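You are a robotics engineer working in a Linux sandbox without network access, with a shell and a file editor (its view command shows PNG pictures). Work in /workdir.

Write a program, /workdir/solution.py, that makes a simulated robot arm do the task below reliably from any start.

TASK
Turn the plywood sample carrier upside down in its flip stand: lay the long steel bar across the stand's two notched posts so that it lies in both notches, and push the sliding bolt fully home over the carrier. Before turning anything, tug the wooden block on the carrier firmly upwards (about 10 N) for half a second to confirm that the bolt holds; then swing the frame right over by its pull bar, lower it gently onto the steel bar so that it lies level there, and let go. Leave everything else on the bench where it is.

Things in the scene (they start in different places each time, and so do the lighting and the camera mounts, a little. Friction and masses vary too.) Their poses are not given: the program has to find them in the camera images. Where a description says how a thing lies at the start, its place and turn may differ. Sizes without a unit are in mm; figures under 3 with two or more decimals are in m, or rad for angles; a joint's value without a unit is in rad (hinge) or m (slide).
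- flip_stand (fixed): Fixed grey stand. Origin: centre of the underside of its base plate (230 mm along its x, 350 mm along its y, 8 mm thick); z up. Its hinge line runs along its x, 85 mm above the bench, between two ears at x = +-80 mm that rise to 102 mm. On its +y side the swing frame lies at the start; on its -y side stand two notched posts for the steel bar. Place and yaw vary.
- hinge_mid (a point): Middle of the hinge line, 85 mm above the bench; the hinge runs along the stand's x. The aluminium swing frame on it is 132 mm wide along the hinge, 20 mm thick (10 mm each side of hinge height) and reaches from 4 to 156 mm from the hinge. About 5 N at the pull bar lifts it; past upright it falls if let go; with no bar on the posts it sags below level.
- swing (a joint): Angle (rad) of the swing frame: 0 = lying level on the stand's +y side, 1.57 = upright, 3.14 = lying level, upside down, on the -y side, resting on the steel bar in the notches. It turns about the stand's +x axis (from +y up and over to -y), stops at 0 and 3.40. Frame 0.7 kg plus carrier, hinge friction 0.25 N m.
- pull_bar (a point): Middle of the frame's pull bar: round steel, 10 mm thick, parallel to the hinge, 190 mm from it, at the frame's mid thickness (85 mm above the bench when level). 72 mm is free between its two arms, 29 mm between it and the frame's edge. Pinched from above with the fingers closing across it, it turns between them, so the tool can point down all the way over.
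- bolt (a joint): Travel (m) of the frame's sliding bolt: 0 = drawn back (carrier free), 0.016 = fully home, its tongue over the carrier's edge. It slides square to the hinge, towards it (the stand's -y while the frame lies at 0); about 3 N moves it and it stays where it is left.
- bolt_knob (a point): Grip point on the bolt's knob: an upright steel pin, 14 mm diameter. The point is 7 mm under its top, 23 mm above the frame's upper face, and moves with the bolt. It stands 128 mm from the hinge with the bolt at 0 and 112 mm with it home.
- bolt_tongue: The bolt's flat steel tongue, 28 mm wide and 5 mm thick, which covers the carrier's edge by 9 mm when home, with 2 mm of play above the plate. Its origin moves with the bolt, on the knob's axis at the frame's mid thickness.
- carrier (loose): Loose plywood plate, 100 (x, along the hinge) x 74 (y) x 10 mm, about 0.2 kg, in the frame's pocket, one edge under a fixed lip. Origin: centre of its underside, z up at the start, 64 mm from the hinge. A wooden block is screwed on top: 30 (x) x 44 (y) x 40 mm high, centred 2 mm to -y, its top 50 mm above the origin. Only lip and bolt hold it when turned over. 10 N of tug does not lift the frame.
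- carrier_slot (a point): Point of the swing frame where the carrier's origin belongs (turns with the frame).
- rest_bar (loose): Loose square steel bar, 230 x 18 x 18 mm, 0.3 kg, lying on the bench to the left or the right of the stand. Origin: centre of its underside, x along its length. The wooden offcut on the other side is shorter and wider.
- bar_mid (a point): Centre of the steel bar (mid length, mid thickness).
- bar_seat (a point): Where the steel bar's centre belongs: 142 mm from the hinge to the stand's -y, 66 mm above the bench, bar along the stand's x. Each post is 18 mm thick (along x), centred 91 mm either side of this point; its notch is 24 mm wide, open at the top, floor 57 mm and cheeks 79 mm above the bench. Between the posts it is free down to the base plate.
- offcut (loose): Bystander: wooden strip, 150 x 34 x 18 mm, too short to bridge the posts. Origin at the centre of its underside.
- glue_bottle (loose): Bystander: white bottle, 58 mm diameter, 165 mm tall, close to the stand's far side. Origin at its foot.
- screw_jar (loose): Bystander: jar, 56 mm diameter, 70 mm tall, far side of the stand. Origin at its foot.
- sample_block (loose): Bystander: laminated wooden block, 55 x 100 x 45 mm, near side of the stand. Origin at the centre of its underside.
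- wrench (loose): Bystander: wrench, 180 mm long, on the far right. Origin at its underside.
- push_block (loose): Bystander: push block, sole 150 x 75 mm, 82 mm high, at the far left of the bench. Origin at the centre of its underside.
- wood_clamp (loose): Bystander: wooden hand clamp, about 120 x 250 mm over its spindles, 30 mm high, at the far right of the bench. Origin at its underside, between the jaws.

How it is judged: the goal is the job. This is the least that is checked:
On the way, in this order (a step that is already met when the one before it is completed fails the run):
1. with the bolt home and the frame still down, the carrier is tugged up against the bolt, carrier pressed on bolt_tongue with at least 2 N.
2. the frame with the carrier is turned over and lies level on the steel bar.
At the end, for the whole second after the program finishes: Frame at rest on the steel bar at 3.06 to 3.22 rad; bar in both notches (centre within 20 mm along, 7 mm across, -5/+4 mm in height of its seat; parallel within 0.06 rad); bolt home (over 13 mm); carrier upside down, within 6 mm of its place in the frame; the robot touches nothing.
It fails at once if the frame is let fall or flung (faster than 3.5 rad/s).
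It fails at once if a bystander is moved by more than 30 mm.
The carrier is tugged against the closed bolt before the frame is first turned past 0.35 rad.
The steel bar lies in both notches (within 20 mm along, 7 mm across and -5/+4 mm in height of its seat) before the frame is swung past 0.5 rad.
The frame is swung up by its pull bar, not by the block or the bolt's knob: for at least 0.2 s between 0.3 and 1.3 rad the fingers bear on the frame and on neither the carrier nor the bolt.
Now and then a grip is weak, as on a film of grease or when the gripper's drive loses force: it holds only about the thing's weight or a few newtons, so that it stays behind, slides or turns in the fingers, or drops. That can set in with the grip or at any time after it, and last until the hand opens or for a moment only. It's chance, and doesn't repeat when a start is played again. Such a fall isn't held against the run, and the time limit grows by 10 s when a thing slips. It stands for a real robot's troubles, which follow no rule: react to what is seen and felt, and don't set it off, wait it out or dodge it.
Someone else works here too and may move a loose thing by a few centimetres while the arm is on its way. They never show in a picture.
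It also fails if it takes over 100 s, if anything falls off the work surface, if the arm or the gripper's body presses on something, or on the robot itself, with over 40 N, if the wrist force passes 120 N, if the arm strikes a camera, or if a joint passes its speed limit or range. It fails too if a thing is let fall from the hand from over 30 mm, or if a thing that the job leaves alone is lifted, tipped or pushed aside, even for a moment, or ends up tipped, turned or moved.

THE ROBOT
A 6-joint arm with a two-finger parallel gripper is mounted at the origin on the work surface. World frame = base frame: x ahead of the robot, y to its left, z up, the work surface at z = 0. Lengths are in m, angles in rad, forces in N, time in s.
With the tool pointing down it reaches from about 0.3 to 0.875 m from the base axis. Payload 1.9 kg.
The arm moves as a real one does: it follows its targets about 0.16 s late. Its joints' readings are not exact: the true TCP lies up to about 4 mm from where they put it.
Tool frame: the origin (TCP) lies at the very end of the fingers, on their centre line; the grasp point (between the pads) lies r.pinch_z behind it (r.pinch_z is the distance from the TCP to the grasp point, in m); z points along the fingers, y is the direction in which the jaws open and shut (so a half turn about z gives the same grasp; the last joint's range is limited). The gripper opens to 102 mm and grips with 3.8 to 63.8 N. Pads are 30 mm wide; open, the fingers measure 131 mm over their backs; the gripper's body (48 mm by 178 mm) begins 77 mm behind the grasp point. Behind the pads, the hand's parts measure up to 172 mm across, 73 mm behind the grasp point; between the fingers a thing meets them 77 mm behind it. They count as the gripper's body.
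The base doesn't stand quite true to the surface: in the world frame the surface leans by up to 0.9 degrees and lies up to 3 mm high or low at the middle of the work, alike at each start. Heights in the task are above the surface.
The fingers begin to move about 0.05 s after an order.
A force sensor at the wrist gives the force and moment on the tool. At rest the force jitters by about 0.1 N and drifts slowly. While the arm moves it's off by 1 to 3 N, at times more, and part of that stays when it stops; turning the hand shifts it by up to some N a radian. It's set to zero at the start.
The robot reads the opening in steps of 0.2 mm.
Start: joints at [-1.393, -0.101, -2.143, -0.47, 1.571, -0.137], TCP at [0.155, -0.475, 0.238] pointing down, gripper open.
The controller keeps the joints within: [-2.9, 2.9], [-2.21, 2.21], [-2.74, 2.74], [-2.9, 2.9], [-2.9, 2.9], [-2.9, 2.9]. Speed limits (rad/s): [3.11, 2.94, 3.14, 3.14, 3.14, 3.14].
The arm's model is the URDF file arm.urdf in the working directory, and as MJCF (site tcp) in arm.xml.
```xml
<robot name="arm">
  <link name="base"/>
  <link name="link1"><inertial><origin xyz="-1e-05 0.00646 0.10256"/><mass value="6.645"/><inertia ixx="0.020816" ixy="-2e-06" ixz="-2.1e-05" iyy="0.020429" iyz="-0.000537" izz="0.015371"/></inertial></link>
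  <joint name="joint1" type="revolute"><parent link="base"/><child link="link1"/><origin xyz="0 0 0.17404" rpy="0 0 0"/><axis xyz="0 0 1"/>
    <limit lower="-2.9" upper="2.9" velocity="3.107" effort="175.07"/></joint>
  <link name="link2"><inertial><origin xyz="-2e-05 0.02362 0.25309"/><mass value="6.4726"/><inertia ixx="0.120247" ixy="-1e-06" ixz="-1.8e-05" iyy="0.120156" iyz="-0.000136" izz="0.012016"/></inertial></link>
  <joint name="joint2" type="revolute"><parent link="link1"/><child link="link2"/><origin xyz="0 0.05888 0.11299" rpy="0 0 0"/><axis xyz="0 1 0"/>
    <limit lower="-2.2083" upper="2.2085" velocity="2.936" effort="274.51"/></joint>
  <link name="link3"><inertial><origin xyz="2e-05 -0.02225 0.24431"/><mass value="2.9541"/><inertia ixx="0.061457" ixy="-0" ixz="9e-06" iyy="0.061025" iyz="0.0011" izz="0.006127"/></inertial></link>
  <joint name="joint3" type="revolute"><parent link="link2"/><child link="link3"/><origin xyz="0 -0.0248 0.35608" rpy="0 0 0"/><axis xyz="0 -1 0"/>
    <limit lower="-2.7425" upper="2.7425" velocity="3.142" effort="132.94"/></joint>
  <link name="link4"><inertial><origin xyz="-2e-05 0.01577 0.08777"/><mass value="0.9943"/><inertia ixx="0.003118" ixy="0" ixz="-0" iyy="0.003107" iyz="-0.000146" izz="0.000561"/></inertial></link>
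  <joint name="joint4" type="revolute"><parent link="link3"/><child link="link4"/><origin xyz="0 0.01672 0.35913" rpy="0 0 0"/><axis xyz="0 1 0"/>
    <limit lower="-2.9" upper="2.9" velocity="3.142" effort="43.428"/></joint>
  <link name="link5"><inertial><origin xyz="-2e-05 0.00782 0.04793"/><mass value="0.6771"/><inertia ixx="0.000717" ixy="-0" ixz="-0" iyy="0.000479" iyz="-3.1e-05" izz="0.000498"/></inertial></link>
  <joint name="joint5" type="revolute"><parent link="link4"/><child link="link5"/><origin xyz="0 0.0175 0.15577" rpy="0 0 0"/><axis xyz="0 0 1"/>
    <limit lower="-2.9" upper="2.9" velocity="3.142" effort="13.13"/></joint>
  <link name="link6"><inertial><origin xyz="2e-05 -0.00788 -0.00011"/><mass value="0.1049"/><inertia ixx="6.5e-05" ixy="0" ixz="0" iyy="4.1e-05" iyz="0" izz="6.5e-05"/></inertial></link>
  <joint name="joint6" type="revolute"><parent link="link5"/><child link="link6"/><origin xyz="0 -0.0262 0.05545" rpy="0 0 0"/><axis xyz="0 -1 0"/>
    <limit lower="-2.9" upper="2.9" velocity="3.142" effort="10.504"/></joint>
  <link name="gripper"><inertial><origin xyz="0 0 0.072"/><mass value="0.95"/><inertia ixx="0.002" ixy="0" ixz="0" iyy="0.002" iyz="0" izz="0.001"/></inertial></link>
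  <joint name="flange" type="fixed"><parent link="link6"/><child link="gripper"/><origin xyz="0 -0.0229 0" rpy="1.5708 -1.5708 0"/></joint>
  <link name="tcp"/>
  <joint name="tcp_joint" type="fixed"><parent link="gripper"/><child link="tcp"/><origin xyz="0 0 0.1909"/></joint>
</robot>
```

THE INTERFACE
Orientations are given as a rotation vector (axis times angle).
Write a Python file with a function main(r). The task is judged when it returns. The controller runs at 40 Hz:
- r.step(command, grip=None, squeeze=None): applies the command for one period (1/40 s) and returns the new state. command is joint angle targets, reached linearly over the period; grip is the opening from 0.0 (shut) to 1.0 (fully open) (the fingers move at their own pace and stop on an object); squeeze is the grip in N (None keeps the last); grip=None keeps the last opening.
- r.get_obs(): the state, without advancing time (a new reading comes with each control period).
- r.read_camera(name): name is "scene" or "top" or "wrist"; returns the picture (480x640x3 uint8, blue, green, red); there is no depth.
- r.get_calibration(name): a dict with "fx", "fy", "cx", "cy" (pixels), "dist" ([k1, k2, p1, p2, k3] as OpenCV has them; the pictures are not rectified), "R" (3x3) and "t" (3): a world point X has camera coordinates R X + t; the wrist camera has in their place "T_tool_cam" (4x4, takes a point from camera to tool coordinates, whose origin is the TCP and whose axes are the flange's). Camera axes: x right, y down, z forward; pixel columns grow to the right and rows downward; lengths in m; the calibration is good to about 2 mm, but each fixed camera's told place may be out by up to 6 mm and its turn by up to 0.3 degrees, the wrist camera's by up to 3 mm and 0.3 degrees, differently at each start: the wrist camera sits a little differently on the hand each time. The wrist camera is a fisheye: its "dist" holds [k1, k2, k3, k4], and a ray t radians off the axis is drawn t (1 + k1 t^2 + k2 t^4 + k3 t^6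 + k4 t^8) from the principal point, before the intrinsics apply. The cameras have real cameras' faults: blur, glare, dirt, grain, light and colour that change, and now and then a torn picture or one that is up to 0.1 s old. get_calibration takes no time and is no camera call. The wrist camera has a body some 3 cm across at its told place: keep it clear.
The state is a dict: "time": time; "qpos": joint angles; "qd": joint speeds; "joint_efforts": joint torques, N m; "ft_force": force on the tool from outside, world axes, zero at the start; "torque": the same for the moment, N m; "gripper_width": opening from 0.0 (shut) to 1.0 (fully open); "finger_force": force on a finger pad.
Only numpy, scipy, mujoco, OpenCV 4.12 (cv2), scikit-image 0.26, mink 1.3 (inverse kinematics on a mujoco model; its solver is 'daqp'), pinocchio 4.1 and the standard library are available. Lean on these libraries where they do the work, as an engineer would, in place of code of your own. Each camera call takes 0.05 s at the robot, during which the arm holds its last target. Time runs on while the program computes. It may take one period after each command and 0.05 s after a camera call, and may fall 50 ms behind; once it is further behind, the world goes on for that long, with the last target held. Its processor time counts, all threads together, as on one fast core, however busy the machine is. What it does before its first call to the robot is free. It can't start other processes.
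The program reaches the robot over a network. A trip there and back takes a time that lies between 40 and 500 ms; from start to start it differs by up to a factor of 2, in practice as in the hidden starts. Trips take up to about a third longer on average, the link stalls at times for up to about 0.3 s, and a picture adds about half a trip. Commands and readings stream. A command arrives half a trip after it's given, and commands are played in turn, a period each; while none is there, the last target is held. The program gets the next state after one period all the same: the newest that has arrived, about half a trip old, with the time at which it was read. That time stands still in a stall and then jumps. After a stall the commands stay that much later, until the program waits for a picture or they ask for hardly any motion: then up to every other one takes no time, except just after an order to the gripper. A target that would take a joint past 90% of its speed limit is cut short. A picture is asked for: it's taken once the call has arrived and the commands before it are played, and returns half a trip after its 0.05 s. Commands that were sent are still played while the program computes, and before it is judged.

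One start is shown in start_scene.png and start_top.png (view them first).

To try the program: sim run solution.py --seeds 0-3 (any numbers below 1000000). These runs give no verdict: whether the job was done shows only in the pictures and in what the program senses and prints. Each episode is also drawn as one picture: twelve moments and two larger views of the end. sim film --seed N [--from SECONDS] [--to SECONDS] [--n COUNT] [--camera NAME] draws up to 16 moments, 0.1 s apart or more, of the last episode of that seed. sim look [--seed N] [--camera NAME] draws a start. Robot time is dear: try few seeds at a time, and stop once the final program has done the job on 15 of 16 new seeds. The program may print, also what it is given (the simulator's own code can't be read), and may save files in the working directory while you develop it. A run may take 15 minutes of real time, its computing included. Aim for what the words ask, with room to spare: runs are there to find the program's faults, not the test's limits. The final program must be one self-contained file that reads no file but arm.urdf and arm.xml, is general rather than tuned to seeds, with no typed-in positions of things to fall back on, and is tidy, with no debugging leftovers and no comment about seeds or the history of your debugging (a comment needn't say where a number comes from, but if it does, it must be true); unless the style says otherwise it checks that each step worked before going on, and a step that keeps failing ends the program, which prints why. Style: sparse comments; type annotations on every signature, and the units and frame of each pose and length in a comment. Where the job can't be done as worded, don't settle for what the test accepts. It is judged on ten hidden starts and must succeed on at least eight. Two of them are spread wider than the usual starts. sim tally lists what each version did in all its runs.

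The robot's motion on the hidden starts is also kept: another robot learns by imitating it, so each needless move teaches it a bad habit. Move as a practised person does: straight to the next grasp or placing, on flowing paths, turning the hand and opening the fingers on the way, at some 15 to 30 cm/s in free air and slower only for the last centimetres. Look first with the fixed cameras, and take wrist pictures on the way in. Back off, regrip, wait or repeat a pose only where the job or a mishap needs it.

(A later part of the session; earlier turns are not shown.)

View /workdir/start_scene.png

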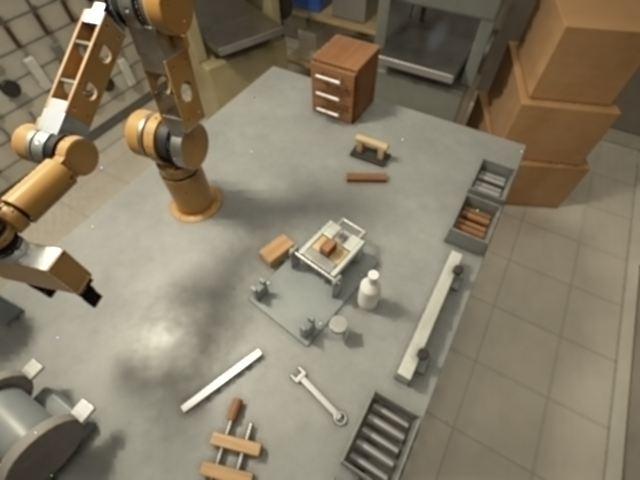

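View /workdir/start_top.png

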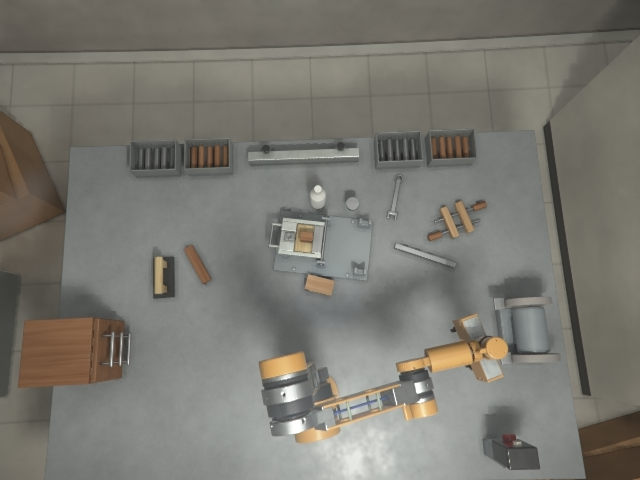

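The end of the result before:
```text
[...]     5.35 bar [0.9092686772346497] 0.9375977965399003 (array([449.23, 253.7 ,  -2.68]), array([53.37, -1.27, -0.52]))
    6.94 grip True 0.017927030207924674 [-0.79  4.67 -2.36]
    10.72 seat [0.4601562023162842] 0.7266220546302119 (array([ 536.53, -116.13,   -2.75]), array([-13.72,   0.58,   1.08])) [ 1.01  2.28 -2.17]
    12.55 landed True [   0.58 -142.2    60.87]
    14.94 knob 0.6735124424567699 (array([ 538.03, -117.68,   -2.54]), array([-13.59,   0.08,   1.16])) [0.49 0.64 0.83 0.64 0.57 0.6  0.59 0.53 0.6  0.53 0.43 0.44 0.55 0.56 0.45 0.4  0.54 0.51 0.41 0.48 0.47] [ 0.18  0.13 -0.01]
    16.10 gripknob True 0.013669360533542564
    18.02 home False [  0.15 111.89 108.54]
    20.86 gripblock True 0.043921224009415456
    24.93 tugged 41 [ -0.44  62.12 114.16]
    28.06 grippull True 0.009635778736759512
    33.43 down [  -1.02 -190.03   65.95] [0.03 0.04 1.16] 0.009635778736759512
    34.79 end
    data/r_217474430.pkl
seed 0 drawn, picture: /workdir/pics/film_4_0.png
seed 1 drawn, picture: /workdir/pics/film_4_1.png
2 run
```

View /workdir/pics/film_4_0.png

```bash
cd /workdir; cat > dev/show.py <<'E'
import sys,pickle,numpy as np,mujoco,cv2
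np.set_printoptions(precision=1,suppress=True,linewidth=220,floatmode='fixed')
m=mujoco.MjModel.from_xml_path('arm.xml');d=mujoco.MjData(m)
def fk(q):
    d.qpos[:]=q;mujoco.mj_kinematics(m,d);return d.site_xpos[0].copy()
log,pics,marks=pickle.load(open(sys.argv[1],'rb'))
print([(n,i) for n,i,_ in marks])
w=[(255*(p[1][:370]/255.)**.7).astype('u1') for p in pics if p[0]=='wrist'][1:]
while len(w)%2:w.append(w[0]*0)
cv2.imwrite('pics/a.png',np.vstack([np.hstack(w[i:i+2]) for i in range(0,len(w),2)]))
for spec in sys.argv[2:]:
    n,a,b,st=spec.split(',');i0=int(n) if n.isdigit() else [i for k,i,_ in marks if k==n][0];print(spec)
    for i in range(i0+int(a),min(len(log),i0+int(b)),int(st)):
        S=[s for _,j,s in marks if j<=i][-1];R=S[:3,:3];q,g,sq,o=log[i]
        print(i,'%.2f'%o['time'],(fk(q)-S[:3,3])@R*1e3,(fk(o['qpos'])-S[:3,3])@R*1e3,'F',o['ft_force']@R,'M',(o['torque']@R*100).round().astype(int),'w%.1f f%.1f'%(o['gripper_width']*102,o['finger_force']))
E
python3 dev/show.py data/r_217471526.pkl landed,-8,20,2 gripknob,-8,95,3 gripblock,-10,180,5 grippull,-8,260,4
```

View /workdir/pics/a.png

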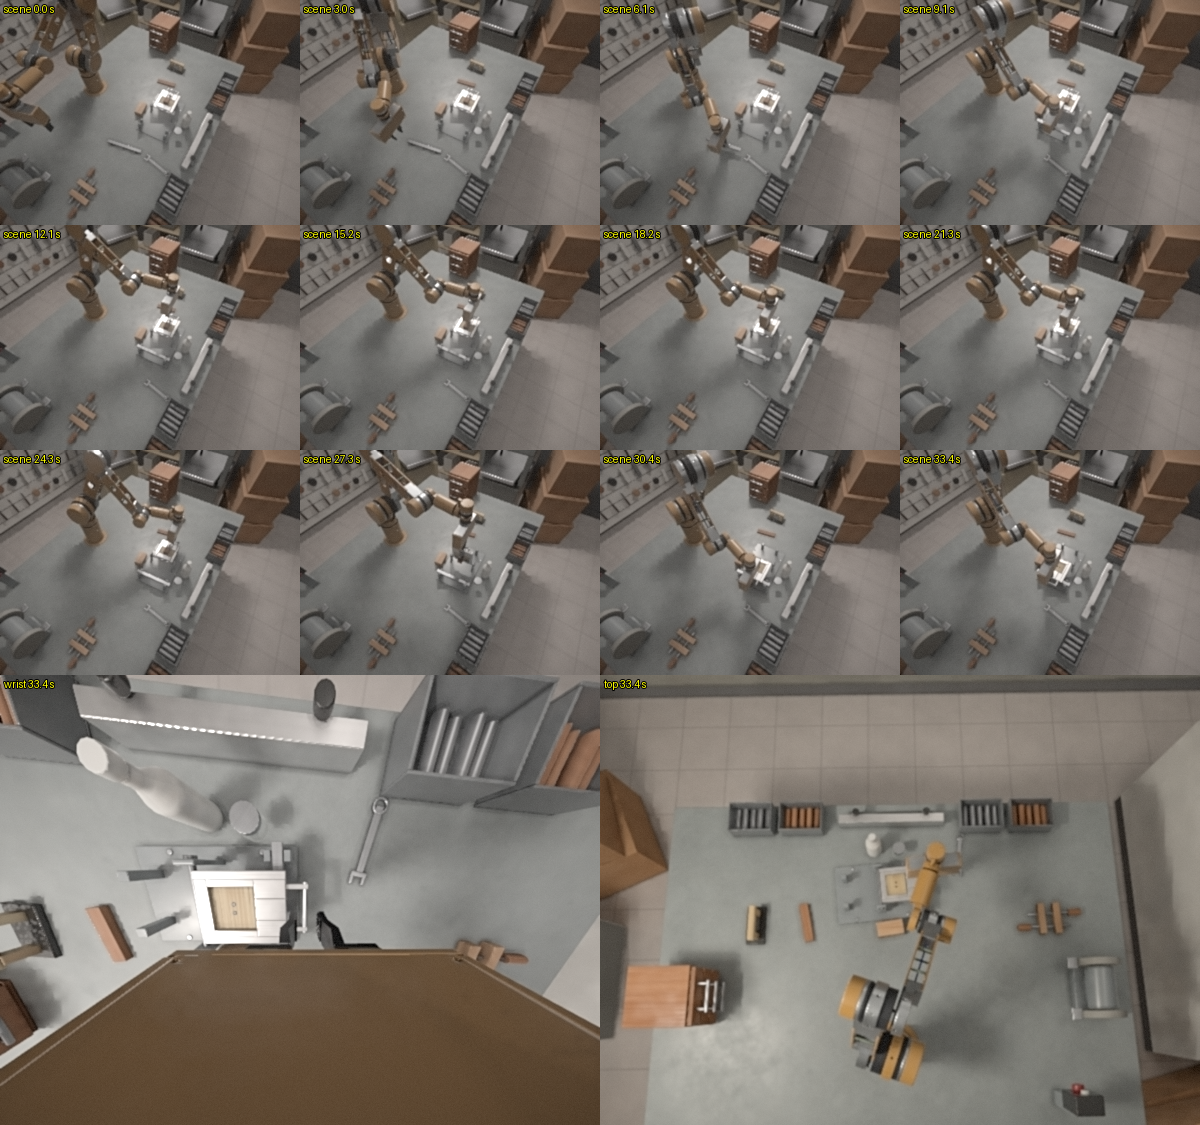

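```text
[('coarse', 0), ('bar', 86), ('grip', 149), ('seat', 238), ('landed', 293), ('knob', 381), ('gripknob', 427), ('home', 500), ('gripblock', 614), ('tugged', 779), ('grippull', 904), ('down', 1133), ('end', 1180)]
landed,-8,20,2
285 9.13 [  -0.0 -142.0   63.2] [   0.1 -142.0   71.8] F [-4.4 -2.1 -2.8] M [-8 13  4] w17.9 f10.0
287 9.19 [  -0.0 -142.0   62.8] [  -0.0 -142.0   68.8] F [-4.4 -2.4 -3.3] M [-9 10  3] w17.9 f10.0
289 9.23 [   0.0 -142.0   62.4] [  -0.1 -142.0   66.9] F [-4.6 -1.8 -3.6] M [-5 11  4] w17.9 f10.0
291 9.29 [  -0.0 -142.0   62.0] [  -0.1 -142.0   65.0] F [-4.7 -1.9 -2.0] M [-8  3  4] w17.9 f10.0
293 9.33 [  -0.0 -142.0   64.5] [   0.2 -142.1   64.5] F [-4.9 -2.0  2.9] M [-10  23   4] w17.9 f10.0
295 9.39 [  -0.0 -142.0   64.5] [   0.8 -142.3   64.4] F [-6.4 -1.2  5.7] M [ 0 56  5] w17.9 f10.0
297 9.43 [  -0.0 -142.0   64.5] [   0.9 -142.3   64.4] F [-7.0 -1.0  6.8] M [ 3 70  2] w17.9 f10.0
299 9.45 [  -0.0 -142.0   64.7] [   1.0 -142.3   64.4] F [-6.9 -1.1  6.9] M [ 3 70  3] w17.9 f20.0
301 9.54 [  -0.0 -142.0   65.9] [   0.9 -142.3   64.1] F [-4.2 -1.9  0.3] M [-10  10   2] w24.9 f0.0
303 9.59 [  -0.0 -142.0   68.5] [   0.6 -142.2   63.9] F [-4.3 -1.9  0.2] M [-6 12  5] w28.2 f0.0
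305 9.64 [  -0.0 -142.0   72.8] [   0.3 -142.1   63.9] F [-4.3 -2.1  0.1] M [-9 13  4] w29.4 f0.0
307 9.68 [  -0.0 -142.0   79.0] [   0.2 -142.0   64.1] F [-4.5 -2.0  0.1] M [-7 14  2] w29.8 f0.0
309 9.73 [  -0.0 -142.0   86.8] [   0.1 -142.0   64.3] F [-4.5 -2.0 -0.0] M [-8 13  4] w29.8 f0.0
311 9.79 [  -0.0 -142.0   96.3] [  -0.2 -141.9   64.7] F [-4.7 -1.8 -0.1] M [-9 13  3] w30.0 f0.0
gripknob,-8,95,3
419 12.70 [  0.0 124.0 108.0] [ -0.5 124.0 108.6] F [-4.7 -2.1 -0.4] M [-7 15  4] w30.0 f0.0
422 12.76 [  0.0 124.0 108.0] [ -0.2 124.0 108.3] F [-4.7 -1.8  0.0] M [-9 13  4] w21.7 f0.0
425 12.85 [ -0.0 124.0 108.0] [  0.1 123.9 108.6] F [-5.6 -2.0 -0.1] M [-10  35   5] w13.7 f9.9
428 12.92 [  0.0 123.9 108.0] [  0.1 123.9 108.6] F [-5.7 -2.1 -0.4] M [-11  41   4] w13.7 f10.0
431 13.00 [ -0.0 122.8 108.0] [  0.1 123.9 108.6] F [-5.8 -2.2 -0.4] M [-11  40   3] w13.7 f10.0
434 13.07 [  0.0 120.1 108.0] [  0.1 123.9 108.6] F [-5.8 -2.1 -0.5] M [-11  42   2] w13.7 f10.0
437 13.14 [ -0.0 117.1 108.0] [  0.1 123.9 108.6] F [-5.8 -2.1 -0.3] M [-13  42   3] w13.7 f10.0
440 13.22 [ -0.0 114.4 108.0] [  0.1 123.9 108.5] F [-5.7 -1.2  0.6] M [ 9 37  2] w13.7 f10.0
443 13.30 [ -0.0 113.0 108.0] [  0.2 123.3 108.5] F [-7.6  0.9  4.6] M [49 82  2] w13.7 f10.0
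446 13.36 [  0.0 112.6 108.0] [  0.3 121.5 108.4] F [-10.7   0.9   8.4] M [ 50 148   3] w13.7 f10.0
449 13.45 [  0.0 112.4 108.0] [  0.3 118.0 108.5] F [-11.4   1.2   8.6] M [ 49 155   3] w13.7 f10.0
452 13.53 [ -0.0 112.2 108.0] [  0.2 115.8 108.5] F [-11.5   1.0   7.9] M [ 46 155   3] w13.7 f10.0
455 13.59 [  0.0 112.0 108.0] [  0.2 114.6 108.5] F [-11.6   0.6   8.1] M [ 47 161   2] w13.7 f10.0
458 13.67 [  0.0 111.7 108.0] [  0.2 114.1 108.5] F [-11.7   0.7   8.3] M [ 47 162   2] w13.7 f10.0
461 13.75 [ -0.0 111.5 108.0] [  0.2 113.8 108.5] F [-11.7   0.8   8.4] M [ 49 161   4] w13.7 f10.0
464 13.82 [ -0.0 111.3 108.0] [  0.2 113.6 108.5] F [-11.7   0.8   8.4] M [ 47 162   2] w13.7 f10.0
467 13.90 [ -0.0 111.1 108.0] [  0.2 113.4 108.5] F [-11.8   0.8   8.5] M [ 49 160   3] w13.7 f10.0
470 13.97 [  0.0 110.8 108.0] [  0.2 113.2 108.5] F [-11.9   0.9   8.6] M [ 48 162   3] w13.7 f10.0
473 14.04 [ -0.0 110.6 108.0] [  0.2 113.0 108.5] F [-11.7   1.0   8.4] M [ 47 162   3] w13.7 f10.0
476 14.12 [ -0.0 110.4 108.0] [  0.2 112.8 108.5] F [-11.7   0.8   8.5] M [ 47 162   3] w13.7 f10.0
479 14.20 [ -0.0 110.2 108.0] [  0.2 112.5 108.5] F [-11.8   0.9   8.5] M [ 49 163   4] w13.7 f10.0
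482 14.28 [ -0.0 109.9 108.0] [  0.2 112.3 108.5] F [-11.8   0.8   8.5] M [ 47 164   4] w13.7 f10.0
485 14.35 [ -0.0 109.7 108.0] [  0.2 112.0 108.5] F [-11.8   0.8   8.6] M [ 48 164   3] w13.7 f10.0
488 14.42 [  0.0 109.5 108.0] [  0.2 111.9 108.5] F [-11.8   0.9   8.6] M [ 46 164   4] w13.7 f10.0
491 14.50 [ -0.0 109.3 108.0] [  0.2 111.8 108.5] F [-11.6   2.6   8.3] M [ 84 159   2] w13.7 f10.0
494 14.57 [  0.0 109.1 108.0] [  0.2 111.7 108.5] F [-11.3   2.9   8.1] M [ 95 152   3] w13.7 f10.0
497 14.65 [ -0.0 109.0 108.0] [  0.2 111.7 108.5] F [-11.1   3.6   7.8] M [108 147   3] w13.7 f10.0
500 14.72 [  0.2 111.7 108.5] [  0.2 111.7 108.5] F [-10.9   4.2   7.7] M [120 143   6] w13.7 f10.0
503 14.79 [  0.2 111.7 108.5] [  0.2 111.7 108.5] F [-10.7   4.8   7.4] M [130 139   1] w13.7 f10.0
506 14.87 [  0.2 111.7 108.7] [  0.2 111.7 108.5] F [-10.8   5.0   7.4] M [135 145   3] w13.7 f20.0
509 14.95 [  0.2 111.7 111.0] [  0.2 110.8 108.4] F [-4.8 -1.8 -0.4] M [-6 15  5] w20.2 f0.0
512 15.03 [  0.2 111.8 116.7] [  0.2 111.1 108.4] F [-4.7 -1.8 -0.1] M [-8 13  4] w21.5 f0.0
515 15.07 [  0.1 111.9 125.2] [  0.2 111.2 108.4] F [-4.6 -1.7  0.0] M [-7 15  2] w22.0 f0.0
518 15.18 [  0.1 111.9 133.6] [ -0.4 111.3 109.0] F [-4.6 -1.6 -0.4] M [-7 14  3] w22.0 f0.0
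521 15.23 [  0.0 112.0 139.5] [ -1.0 111.3 111.2] F [-4.4 -1.6 -1.2] M [-8 15  5] w22.0 f0.0
gripblock,-10,180,5
604 17.32 [  0.0  61.9 112.0] [  0.0  62.0 112.0] F [-4.6 -1.9  0.1] M [-7 13  5] w56.0 f0.0
609 17.45 [  0.0  61.9 112.0] [  0.0  62.0 112.0] F [-4.6 -1.8  0.2] M [-6 13  5] w47.7 f0.0
614 17.57 [  0.0  61.9 112.0] [  0.0  62.0 112.0] F [-4.7 -1.3 -0.0] M [ 4 17  4] w43.9 f25.0
619 17.70 [ -0.0  61.9 112.2] [  0.0  62.0 112.0] F [-4.7 -1.1  0.1] M [ 4 15  6] w43.9 f25.0
624 17.82 [ -0.0  61.9 112.3] [  0.0  61.9 112.0] F [-4.6 -1.2  0.1] M [ 6 15  4] w43.9 f25.0
629 17.95 [ -0.0  61.9 112.5] [  0.0  61.9 112.0] F [-4.7 -1.0  0.1] M [ 4 14  5] w43.9 f25.0
634 18.07 [ -0.0  61.9 112.6] [ -0.0  61.8 112.0] F [-4.3 -1.6 -1.5] M [-7 11  4] w43.9 f25.0
639 18.19 [ -0.0  61.9 112.7] [ -0.1  61.8 112.1] F [-4.6 -2.0 -2.3] M [-7 12  3] w43.9 f25.0
644 18.32 [ -0.0  61.9 112.8] [ -0.2  61.8 112.2] F [-4.5 -1.9 -2.3] M [-8 13  6] w43.9 f25.0
649 18.38 [ -0.0  61.9 113.0] [ -0.3  61.8 112.3] F [-4.5 -1.8 -2.2] M [-7 12  4] w43.9 f25.0
654 18.57 [ -0.0  61.9 113.1] [ -0.3  61.8 112.5] F [-4.6 -1.8 -2.2] M [-7 13  4] w43.9 f25.0
659 18.70 [ -0.0  61.9 113.2] [ -0.4  61.8 112.5] F [-4.4 -1.9 -2.3] M [-8 13  3] w43.9 f25.0
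664 18.82 [ -0.0  61.9 113.3] [ -0.4  61.8 112.7] F [-4.5 -1.6 -2.3] M [-6 14  4] w43.9 f25.0
669 18.94 [ -0.0  61.9 113.4] [ -0.2  61.8 113.0] F [-4.4 -2.0 -2.3] M [-8 12  4] w43.9 f25.0
674 19.07 [  0.0  61.9 113.5] [ -0.1  61.8 113.2] F [-4.5 -2.1 -2.4] M [-8 13  3] w43.9 f25.0
679 19.20 [  0.0  61.9 113.6] [ -0.0  61.8 113.4] F [-4.5 -2.0 -2.3] M [-8 14  3] w43.9 f25.0
684 19.32 [  0.0  61.9 113.7] [ -0.0  61.8 113.5] F [-4.5 -1.9 -2.5] M [-7 14  5] w43.9 f25.0
689 19.45 [  0.0  61.9 113.9] [ -0.0  61.8 113.6] F [-4.6 -1.8 -2.4] M [-6 13  4] w43.9 f25.0
694 19.57 [  0.0  61.9 114.0] [  0.0  61.8 113.7] F [-4.4 -1.9 -2.4] M [-10  12   3] w43.9 f25.0
699 19.70 [  0.0  61.9 114.1] [  0.0  61.8 113.8] F [-4.4 -1.8 -2.5] M [-8 13  4] w43.9 f25.0
704 19.81 [  0.0  61.9 114.2] [  0.0  61.8 113.9] F [-4.3 -1.8 -2.4] M [-7 14  3] w43.9 f25.0
709 19.93 [  0.0  61.9 114.3] [ -0.0  61.8 114.0] F [-4.3 -1.8 -2.7] M [-8  8  4] w43.9 f25.0
714 20.07 [  0.0  61.9 114.4] [ -0.1  61.8 114.0] F [-4.0 -1.8 -3.4] M [-10   4   3] w43.9 f25.0
719 20.20 [  0.0  61.9 114.5] [ -0.2  61.8 114.0] F [-3.8 -1.8 -4.2] M [-13  -3   2] w43.9 f25.0
724 20.32 [  0.0  61.9 114.6] [ -0.2  61.8 114.1] F [-3.4 -1.7 -5.4] M [-14 -13   1] w43.9 f25.0
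729 20.45 [  0.0  61.9 114.6] [ -0.3  61.8 114.1] F [-3.1 -1.8 -6.5] M [-16 -23   0] w43.9 f25.0
734 20.56 [  0.0  61.9 114.7] [ -0.4  61.8 114.1] F [-2.7 -1.9 -7.6] M [-13 -28   0] w43.9 f25.0
739 20.69 [  0.0  61.9 114.7] [ -0.4  61.8 114.1] F [-1.9 -2.0 -9.5] M [-15 -47   2] w43.9 f25.0
744 20.82 [  0.1  61.9 114.7] [ -0.4  61.8 114.1] F [ -1.7  -2.0 -10.7] M [-14 -51   2] w43.9 f25.0
749 20.93 [  0.1  61.9 114.7] [ -0.4  61.8 114.1] F [ -1.3  -2.1 -12.3] M [-13 -62   3] w43.9 f25.0
754 21.07 [  0.1  61.9 114.6] [ -0.4  61.8 114.1] F [ -1.6  -2.1 -13.0] M [-15 -57   2] w43.9 f25.0
759 21.20 [  0.1  61.9 114.6] [ -0.4  61.8 114.1] F [ -2.3  -2.1 -13.3] M [-15 -44   2] w43.9 f25.0
764 21.32 [  0.1  61.9 114.5] [ -0.4  61.8 114.1] F [ -3.0  -2.2 -13.7] M [-14 -25   1] w43.9 f25.0
769 21.45 [  0.1  61.9 114.5] [ -0.4  61.8 114.1] F [ -3.8  -2.2 -13.8] M [-14  -9   1] w43.9 f25.0
774 21.57 [  0.1  61.9 114.4] [ -0.4  61.8 114.1] F [ -4.6  -2.1 -14.0] M [-13   5   0] w43.9 f25.0
779 21.70 [  0.1  61.9 114.4] [ -0.4  61.8 114.1] F [ -5.3  -2.2 -14.2] M [-14  20   0] w43.9 f25.0
784 21.82 [  0.1  61.9 114.5] [ -0.4  61.8 114.1] F [ -5.8  -2.0 -14.3] M [-11  31   0] w43.9 f20.0
789 21.94 [  0.1  61.9 118.4] [  2.9  61.8 117.6] F [-4.0 -1.4  0.8] M [-6 11  4] w53.8 f0.0
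grippull,-8,260,4
896 24.60 [  0.0 190.0  71.0] [  0.3 190.0  71.5] F [-4.6 -1.8  0.2] M [-7 14  3] w26.0 f0.0
900 24.73 [  0.0 190.0  71.0] [  0.3 190.0  71.5] F [-5.3 -0.5  0.4] M [-18  20   1] w9.9 f1.5
904 24.82 [ -0.0 190.0  71.0] [  0.3 189.9  71.5] F [-5.0 -3.4  1.3] M [-42  20  -2] w9.6 f15.0
908 24.93 [ -0.0 190.0  72.4] [  0.3 189.9  71.5] F [-5.0 -3.3  1.4] M [-39  19  -2] w9.6 f15.0
912 25.01 [ -0.0 189.7  79.4] [  0.3 189.9  71.5] F [-5.0 -3.3  1.4] M [-38  22  -3] w9.6 f15.0
916 25.12 [ -0.0 188.6  93.1] [  0.2 189.9  71.6] F [ 3.0 -1.5 -6.2] M [  -2 -144   -1] w9.6 f15.0
920 25.22 [ -0.0 185.7 110.5] [  0.1 189.9  73.9] F [ 9.4 -1.5 -6.3] M [  16 -260   -3] w9.6 f15.0
924 25.32 [ -0.0 181.1 127.9] [  0.0 189.7  81.4] F [10.4 -2.5 -7.1] M [   0 -294  -12] w9.6 f15.0
928 25.42 [ -0.1 174.9 144.8] [ -0.0 188.6  95.1] F [ 8.0  0.2 -7.0] M [  27 -241  -11] w9.6 f15.0
932 25.52 [ -0.1 167.2 161.0] [ -0.1 185.8 112.2] F [ 6.1 -1.5 -7.1] M [  29 -190  -12] w9.6 f15.0
936 25.62 [ -0.1 158.0 176.5] [ -0.2 181.4 129.5] F [ 4.3 -0.0 -5.8] M [  50 -159  -10] w9.6 f15.0
940 25.73 [ -0.1 147.3 191.0] [ -0.3 175.0 147.7] F [ 1.7  2.4 -4.8] M [  83 -131  -12] w9.6 f15.0
944 25.78 [ -0.2 135.3 204.4] [ -0.4 170.8 157.1] F [ 1.8  3.8 -4.2] M [ 101 -114  -11] w9.6 f15.0
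948 25.78 [ -0.2 122.2 216.6] [ -0.4 170.8 157.1] F [ 1.8  3.8 -4.2] M [ 101 -114  -11] w9.6 f15.0
952 26.02 [ -0.2 107.9 227.6] [ -0.6 150.8 190.6] F [-7.1  3.0 -1.1] M [114  63  -3] w9.6 f15.0
956 26.12 [ -0.3  92.7 237.1] [ -0.7 148.0 194.1] F [-1.8  6.6  0.1] M [179 -32  -7] w9.6 f15.0
960 26.23 [ -0.3  76.7 245.2] [ -0.8 142.9 200.4] F [-2.6 10.8  3.0] M [254 -33 -16] w9.9 f15.0
964 26.32 [ -0.3  60.0 251.7] [ -0.8 132.5 211.8] F [-9.6 12.0  6.7] M [286 122 -11] w9.9 f15.0
968 26.42 [ -0.3  42.7 256.7] [ -0.9 120.6 222.8] F [-15.8  13.0  11.4] M [324 265  -4] w9.9 f14.9
972 26.52 [ -0.4  25.1 260.0] [ -0.8 105.2 234.4] F [-20.2  14.6  14.4] M [327 342  -4] w9.9 f15.0
976 26.61 [ -0.4   7.3 261.7] [ -0.5  92.0 242.2] F [-23.1  13.9  18.9] M [311 386  -7] w9.9 f15.0
980 26.73 [ -0.4 -10.6 261.7] [  0.0  72.0 251.2] F [-23.3   9.6  19.2] M [246 381  -8] w9.9 f15.0
984 26.82 [ -0.4 -28.4 259.9] [  0.4  53.9 257.1] F [-23.3   7.1  18.7] M [189 364 -10] w9.9 f15.0
988 26.92 [ -0.5 -46.0 256.5] [  0.5  36.9 260.8] F [-21.0   5.4  18.1] M [136 345 -13] w9.6 f15.0
992 26.92 [ -0.5 -63.2 251.4] [  0.5  36.9 260.8] F [-21.0   5.4  18.1] M [136 345 -13] w9.6 f15.0
996 26.92 [ -0.5 -79.8 244.7] [  0.5  36.9 260.8] F [-21.0   5.4  18.1] M [136 345 -13] w9.6 f15.0
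1000 27.22 [ -0.5 -95.7 236.3] [  0.1 -18.5 262.2] F [-5.9 -1.3  5.6] M [25 36 -8] w9.6 f15.0
1004 27.32 [  -0.6 -110.7  226.5] [  0.0 -34.3 259.7] F [-4.9 -0.6  1.8] M [21 36 -8] w9.6 f15.0
1008 27.42 [  -0.6 -124.7  215.2] [ -0.1 -50.6 255.5] F [-8.6 -1.7  3.9] M [ 8 81 -9] w9.6 f15.0
1012 27.52 [  -0.7 -137.6  202.7] [ -0.2 -69.3 248.8] F [-5.6 -1.8  2.5] M [ 2 47 -7] w9.6 f15.0
1016 27.62 [  -0.7 -149.2  189.0] [ -0.3 -86.0 240.9] F [-4.4 -2.4  1.3] M [ 0  3 -3] w9.6 f15.0
1020 27.73 [  -0.8 -159.5  174.2] [  -0.4 -101.6  231.7] F [-3.7 -2.0 -0.2] M [ -3 -12  -2] w9.6 f15.0
1024 27.82 [  -0.8 -168.3  158.6] [  -0.4 -116.3  221.3] F [-2.9 -2.0  0.1] M [  1 -12  -4] w9.6 f15.0
1028 27.92 [  -0.9 -175.6  142.2] [  -0.5 -128.8  210.6] F [-2.2 -3.4 -0.8] M [ -2 -17  -3] w9.6 f15.0
1032 28.02 [  -0.9 -181.0  126.2] [  -0.5 -142.3  196.6] F [-1.7 -2.3 -0.0] M [ -8 -28  -1] w9.6 f15.0
1036 28.12 [  -1.0 -184.3  113.4] [  -0.5 -153.4  182.5] F [-1.6 -2.2 -0.4] M [-11 -37  -3] w9.6 f15.0
1040 28.22 [  -1.0 -186.2  103.5] [  -0.5 -162.4  168.8] F [-1.7 -2.4 -1.0] M [-15 -50  -1] w9.6 f15.0
1044 28.32 [  -1.0 -187.3   95.9] [  -0.5 -171.4  151.7] F [-0.6 -2.9 -0.7] M [-23 -66  -1] w9.6 f15.0
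1048 28.42 [  -1.1 -187.9   90.2] [  -0.5 -177.6  136.9] F [ 0.2 -4.6 -0.4] M [ -40 -100   -1] w9.6 f15.0
1052 28.42 [  -1.1 -188.2   85.8] [  -0.5 -177.6  136.9] F [ 0.2 -4.6 -0.4] M [ -40 -100   -1] w9.6 f15.0
1056 28.42 [  -1.1 -188.4   82.5] [  -0.5 -177.6  136.9] F [ 0.2 -4.6 -0.4] M [ -40 -100   -1] w9.6 f15.0
1060 28.70 [  -1.1 -188.6   80.0] [  -0.4 -187.0  102.6] F [ 4.4 -6.0 -0.9] M [ -73 -155    0] w9.6 f15.0
1064 28.82 [  -1.1 -188.6   78.1] [  -0.3 -188.3   94.6] F [ 4.5 -7.1 -2.0] M [ -83 -163    1] w9.6 f15.0
1068 28.92 [  -1.1 -188.7   76.7] [  -0.3 -188.7   91.0] F [ 3.4 -6.2 -1.6] M [ -76 -134    1] w9.6 f15.0
1072 29.02 [  -1.1 -188.8   75.6] [  -0.3 -189.2   87.1] F [ 4.0 -6.5 -1.3] M [ -86 -143    0] w9.6 f15.0
1076 29.12 [  -1.1 -188.8   74.6] [  -0.2 -189.5   83.3] F [ 4.6 -7.1 -1.6] M [ -94 -152    2] w9.6 f15.0
1080 29.22 [  -1.1 -188.9   73.6] [  -0.2 -189.7   80.9] F [ 4.3 -7.5 -1.9] M [ -94 -153    0] w9.6 f15.0
1084 29.32 [  -1.1 -188.9   72.6] [  -0.2 -189.8   78.8] F [ 4.4 -7.4 -1.5] M [ -95 -153   -1] w9.6 f15.0
1088 29.43 [  -1.1 -188.9   71.6] [  -0.2 -189.9   77.3] F [ 4.1 -7.2 -1.6] M [ -97 -152    1] w9.6 f15.0
1092 29.52 [  -1.1 -189.0   70.6] [  -0.2 -190.0   76.2] F [ 3.9 -6.7 -1.9] M [ -97 -149    1] w9.6 f15.0
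1096 29.62 [  -1.1 -189.0   69.6] [  -0.2 -190.0   75.1] F [ 3.9 -6.8 -2.3] M [ -93 -149    0] w9.6 f15.0
1100 29.70 [  -1.1 -189.0   68.6] [  -0.2 -190.1   74.4] F [ 4.3 -7.1 -2.3] M [ -94 -148    0] w9.6 f15.0
1104 29.82 [  -1.1 -189.0   67.6] [  -0.2 -190.1   73.1] F [ 4.2 -6.6 -1.8] M [ -94 -150   -1] w9.6 f15.0
1108 29.93 [  -1.1 -189.0   66.6] [  -0.2 -190.1   72.1] F [ 4.4 -6.7 -2.2] M [ -93 -152   -1] w9.6 f15.0
1112 30.02 [  -1.2 -189.0   65.6] [  -0.2 -190.2   71.1] F [ 4.2 -6.9 -1.9] M [ -91 -153    1] w9.6 f15.0
1116 30.12 [  -1.2 -189.0   64.6] [  -0.2 -190.2   70.1] F [ 4.2 -6.9 -1.7] M [ -92 -156    0] w9.6 f15.0
1120 30.15 [  -1.2 -189.0   63.6] [  -0.2 -190.2   69.9] F [ 4.1 -6.9 -1.8] M [ -91 -152    1] w9.6 f15.0
1124 30.15 [  -1.2 -189.0   62.6] [  -0.2 -190.2   69.9] F [ 4.1 -6.9 -1.8] M [ -91 -152    1] w9.6 f15.0
1128 30.43 [  -1.2 -189.0   61.6] [  -0.2 -190.2   67.2] F [ 4.7 -7.0 -2.2] M [ -90 -155    0] w9.6 f15.0
1132 30.52 [  -1.2 -189.0   61.0] [  -0.0 -190.2   66.5] F [-12.6   0.8  17.2] M [ 54 174   1] w9.6 f15.0
1136 30.62 [  -0.0 -190.2   66.5] [   0.0 -190.3   66.5] F [-19.6   4.1  24.8] M [117 307   0] w9.6 f15.0
1140 30.73 [  -0.0 -190.2   67.3] [   0.3 -190.3   66.1] F [-20.8   7.0  27.6] M [167 323   0] w9.6 f15.0
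1144 30.82 [  -0.1 -190.2   72.5] [   0.6 -190.3   65.6] F [-19.1   7.2  28.4] M [172 294   1] w9.6 f15.0
1148 30.90 [  -0.4 -190.2   84.8] [   0.9 -190.3   65.2] F [-26.6  10.6  37.1] M [242 430   0] w9.6 f19.9
1152 31.02 [  -0.8 -190.1  103.7] [  -0.8 -189.9   63.2] F [-4.4 -1.6 -0.3] M [-5 16  4] w22.0 f0.0
1156 31.12 [  -1.1 -190.0  124.0] [  -1.1 -189.8   63.6] F [-4.5 -2.0 -0.1] M [-6 14  4] w25.3 f0.0
1160 31.23 [  -1.4 -189.9  138.0] [  -1.3 -189.8   65.6] F [-4.0 -1.7 -0.3] M [-7 12  3] w26.0 f0.0
```

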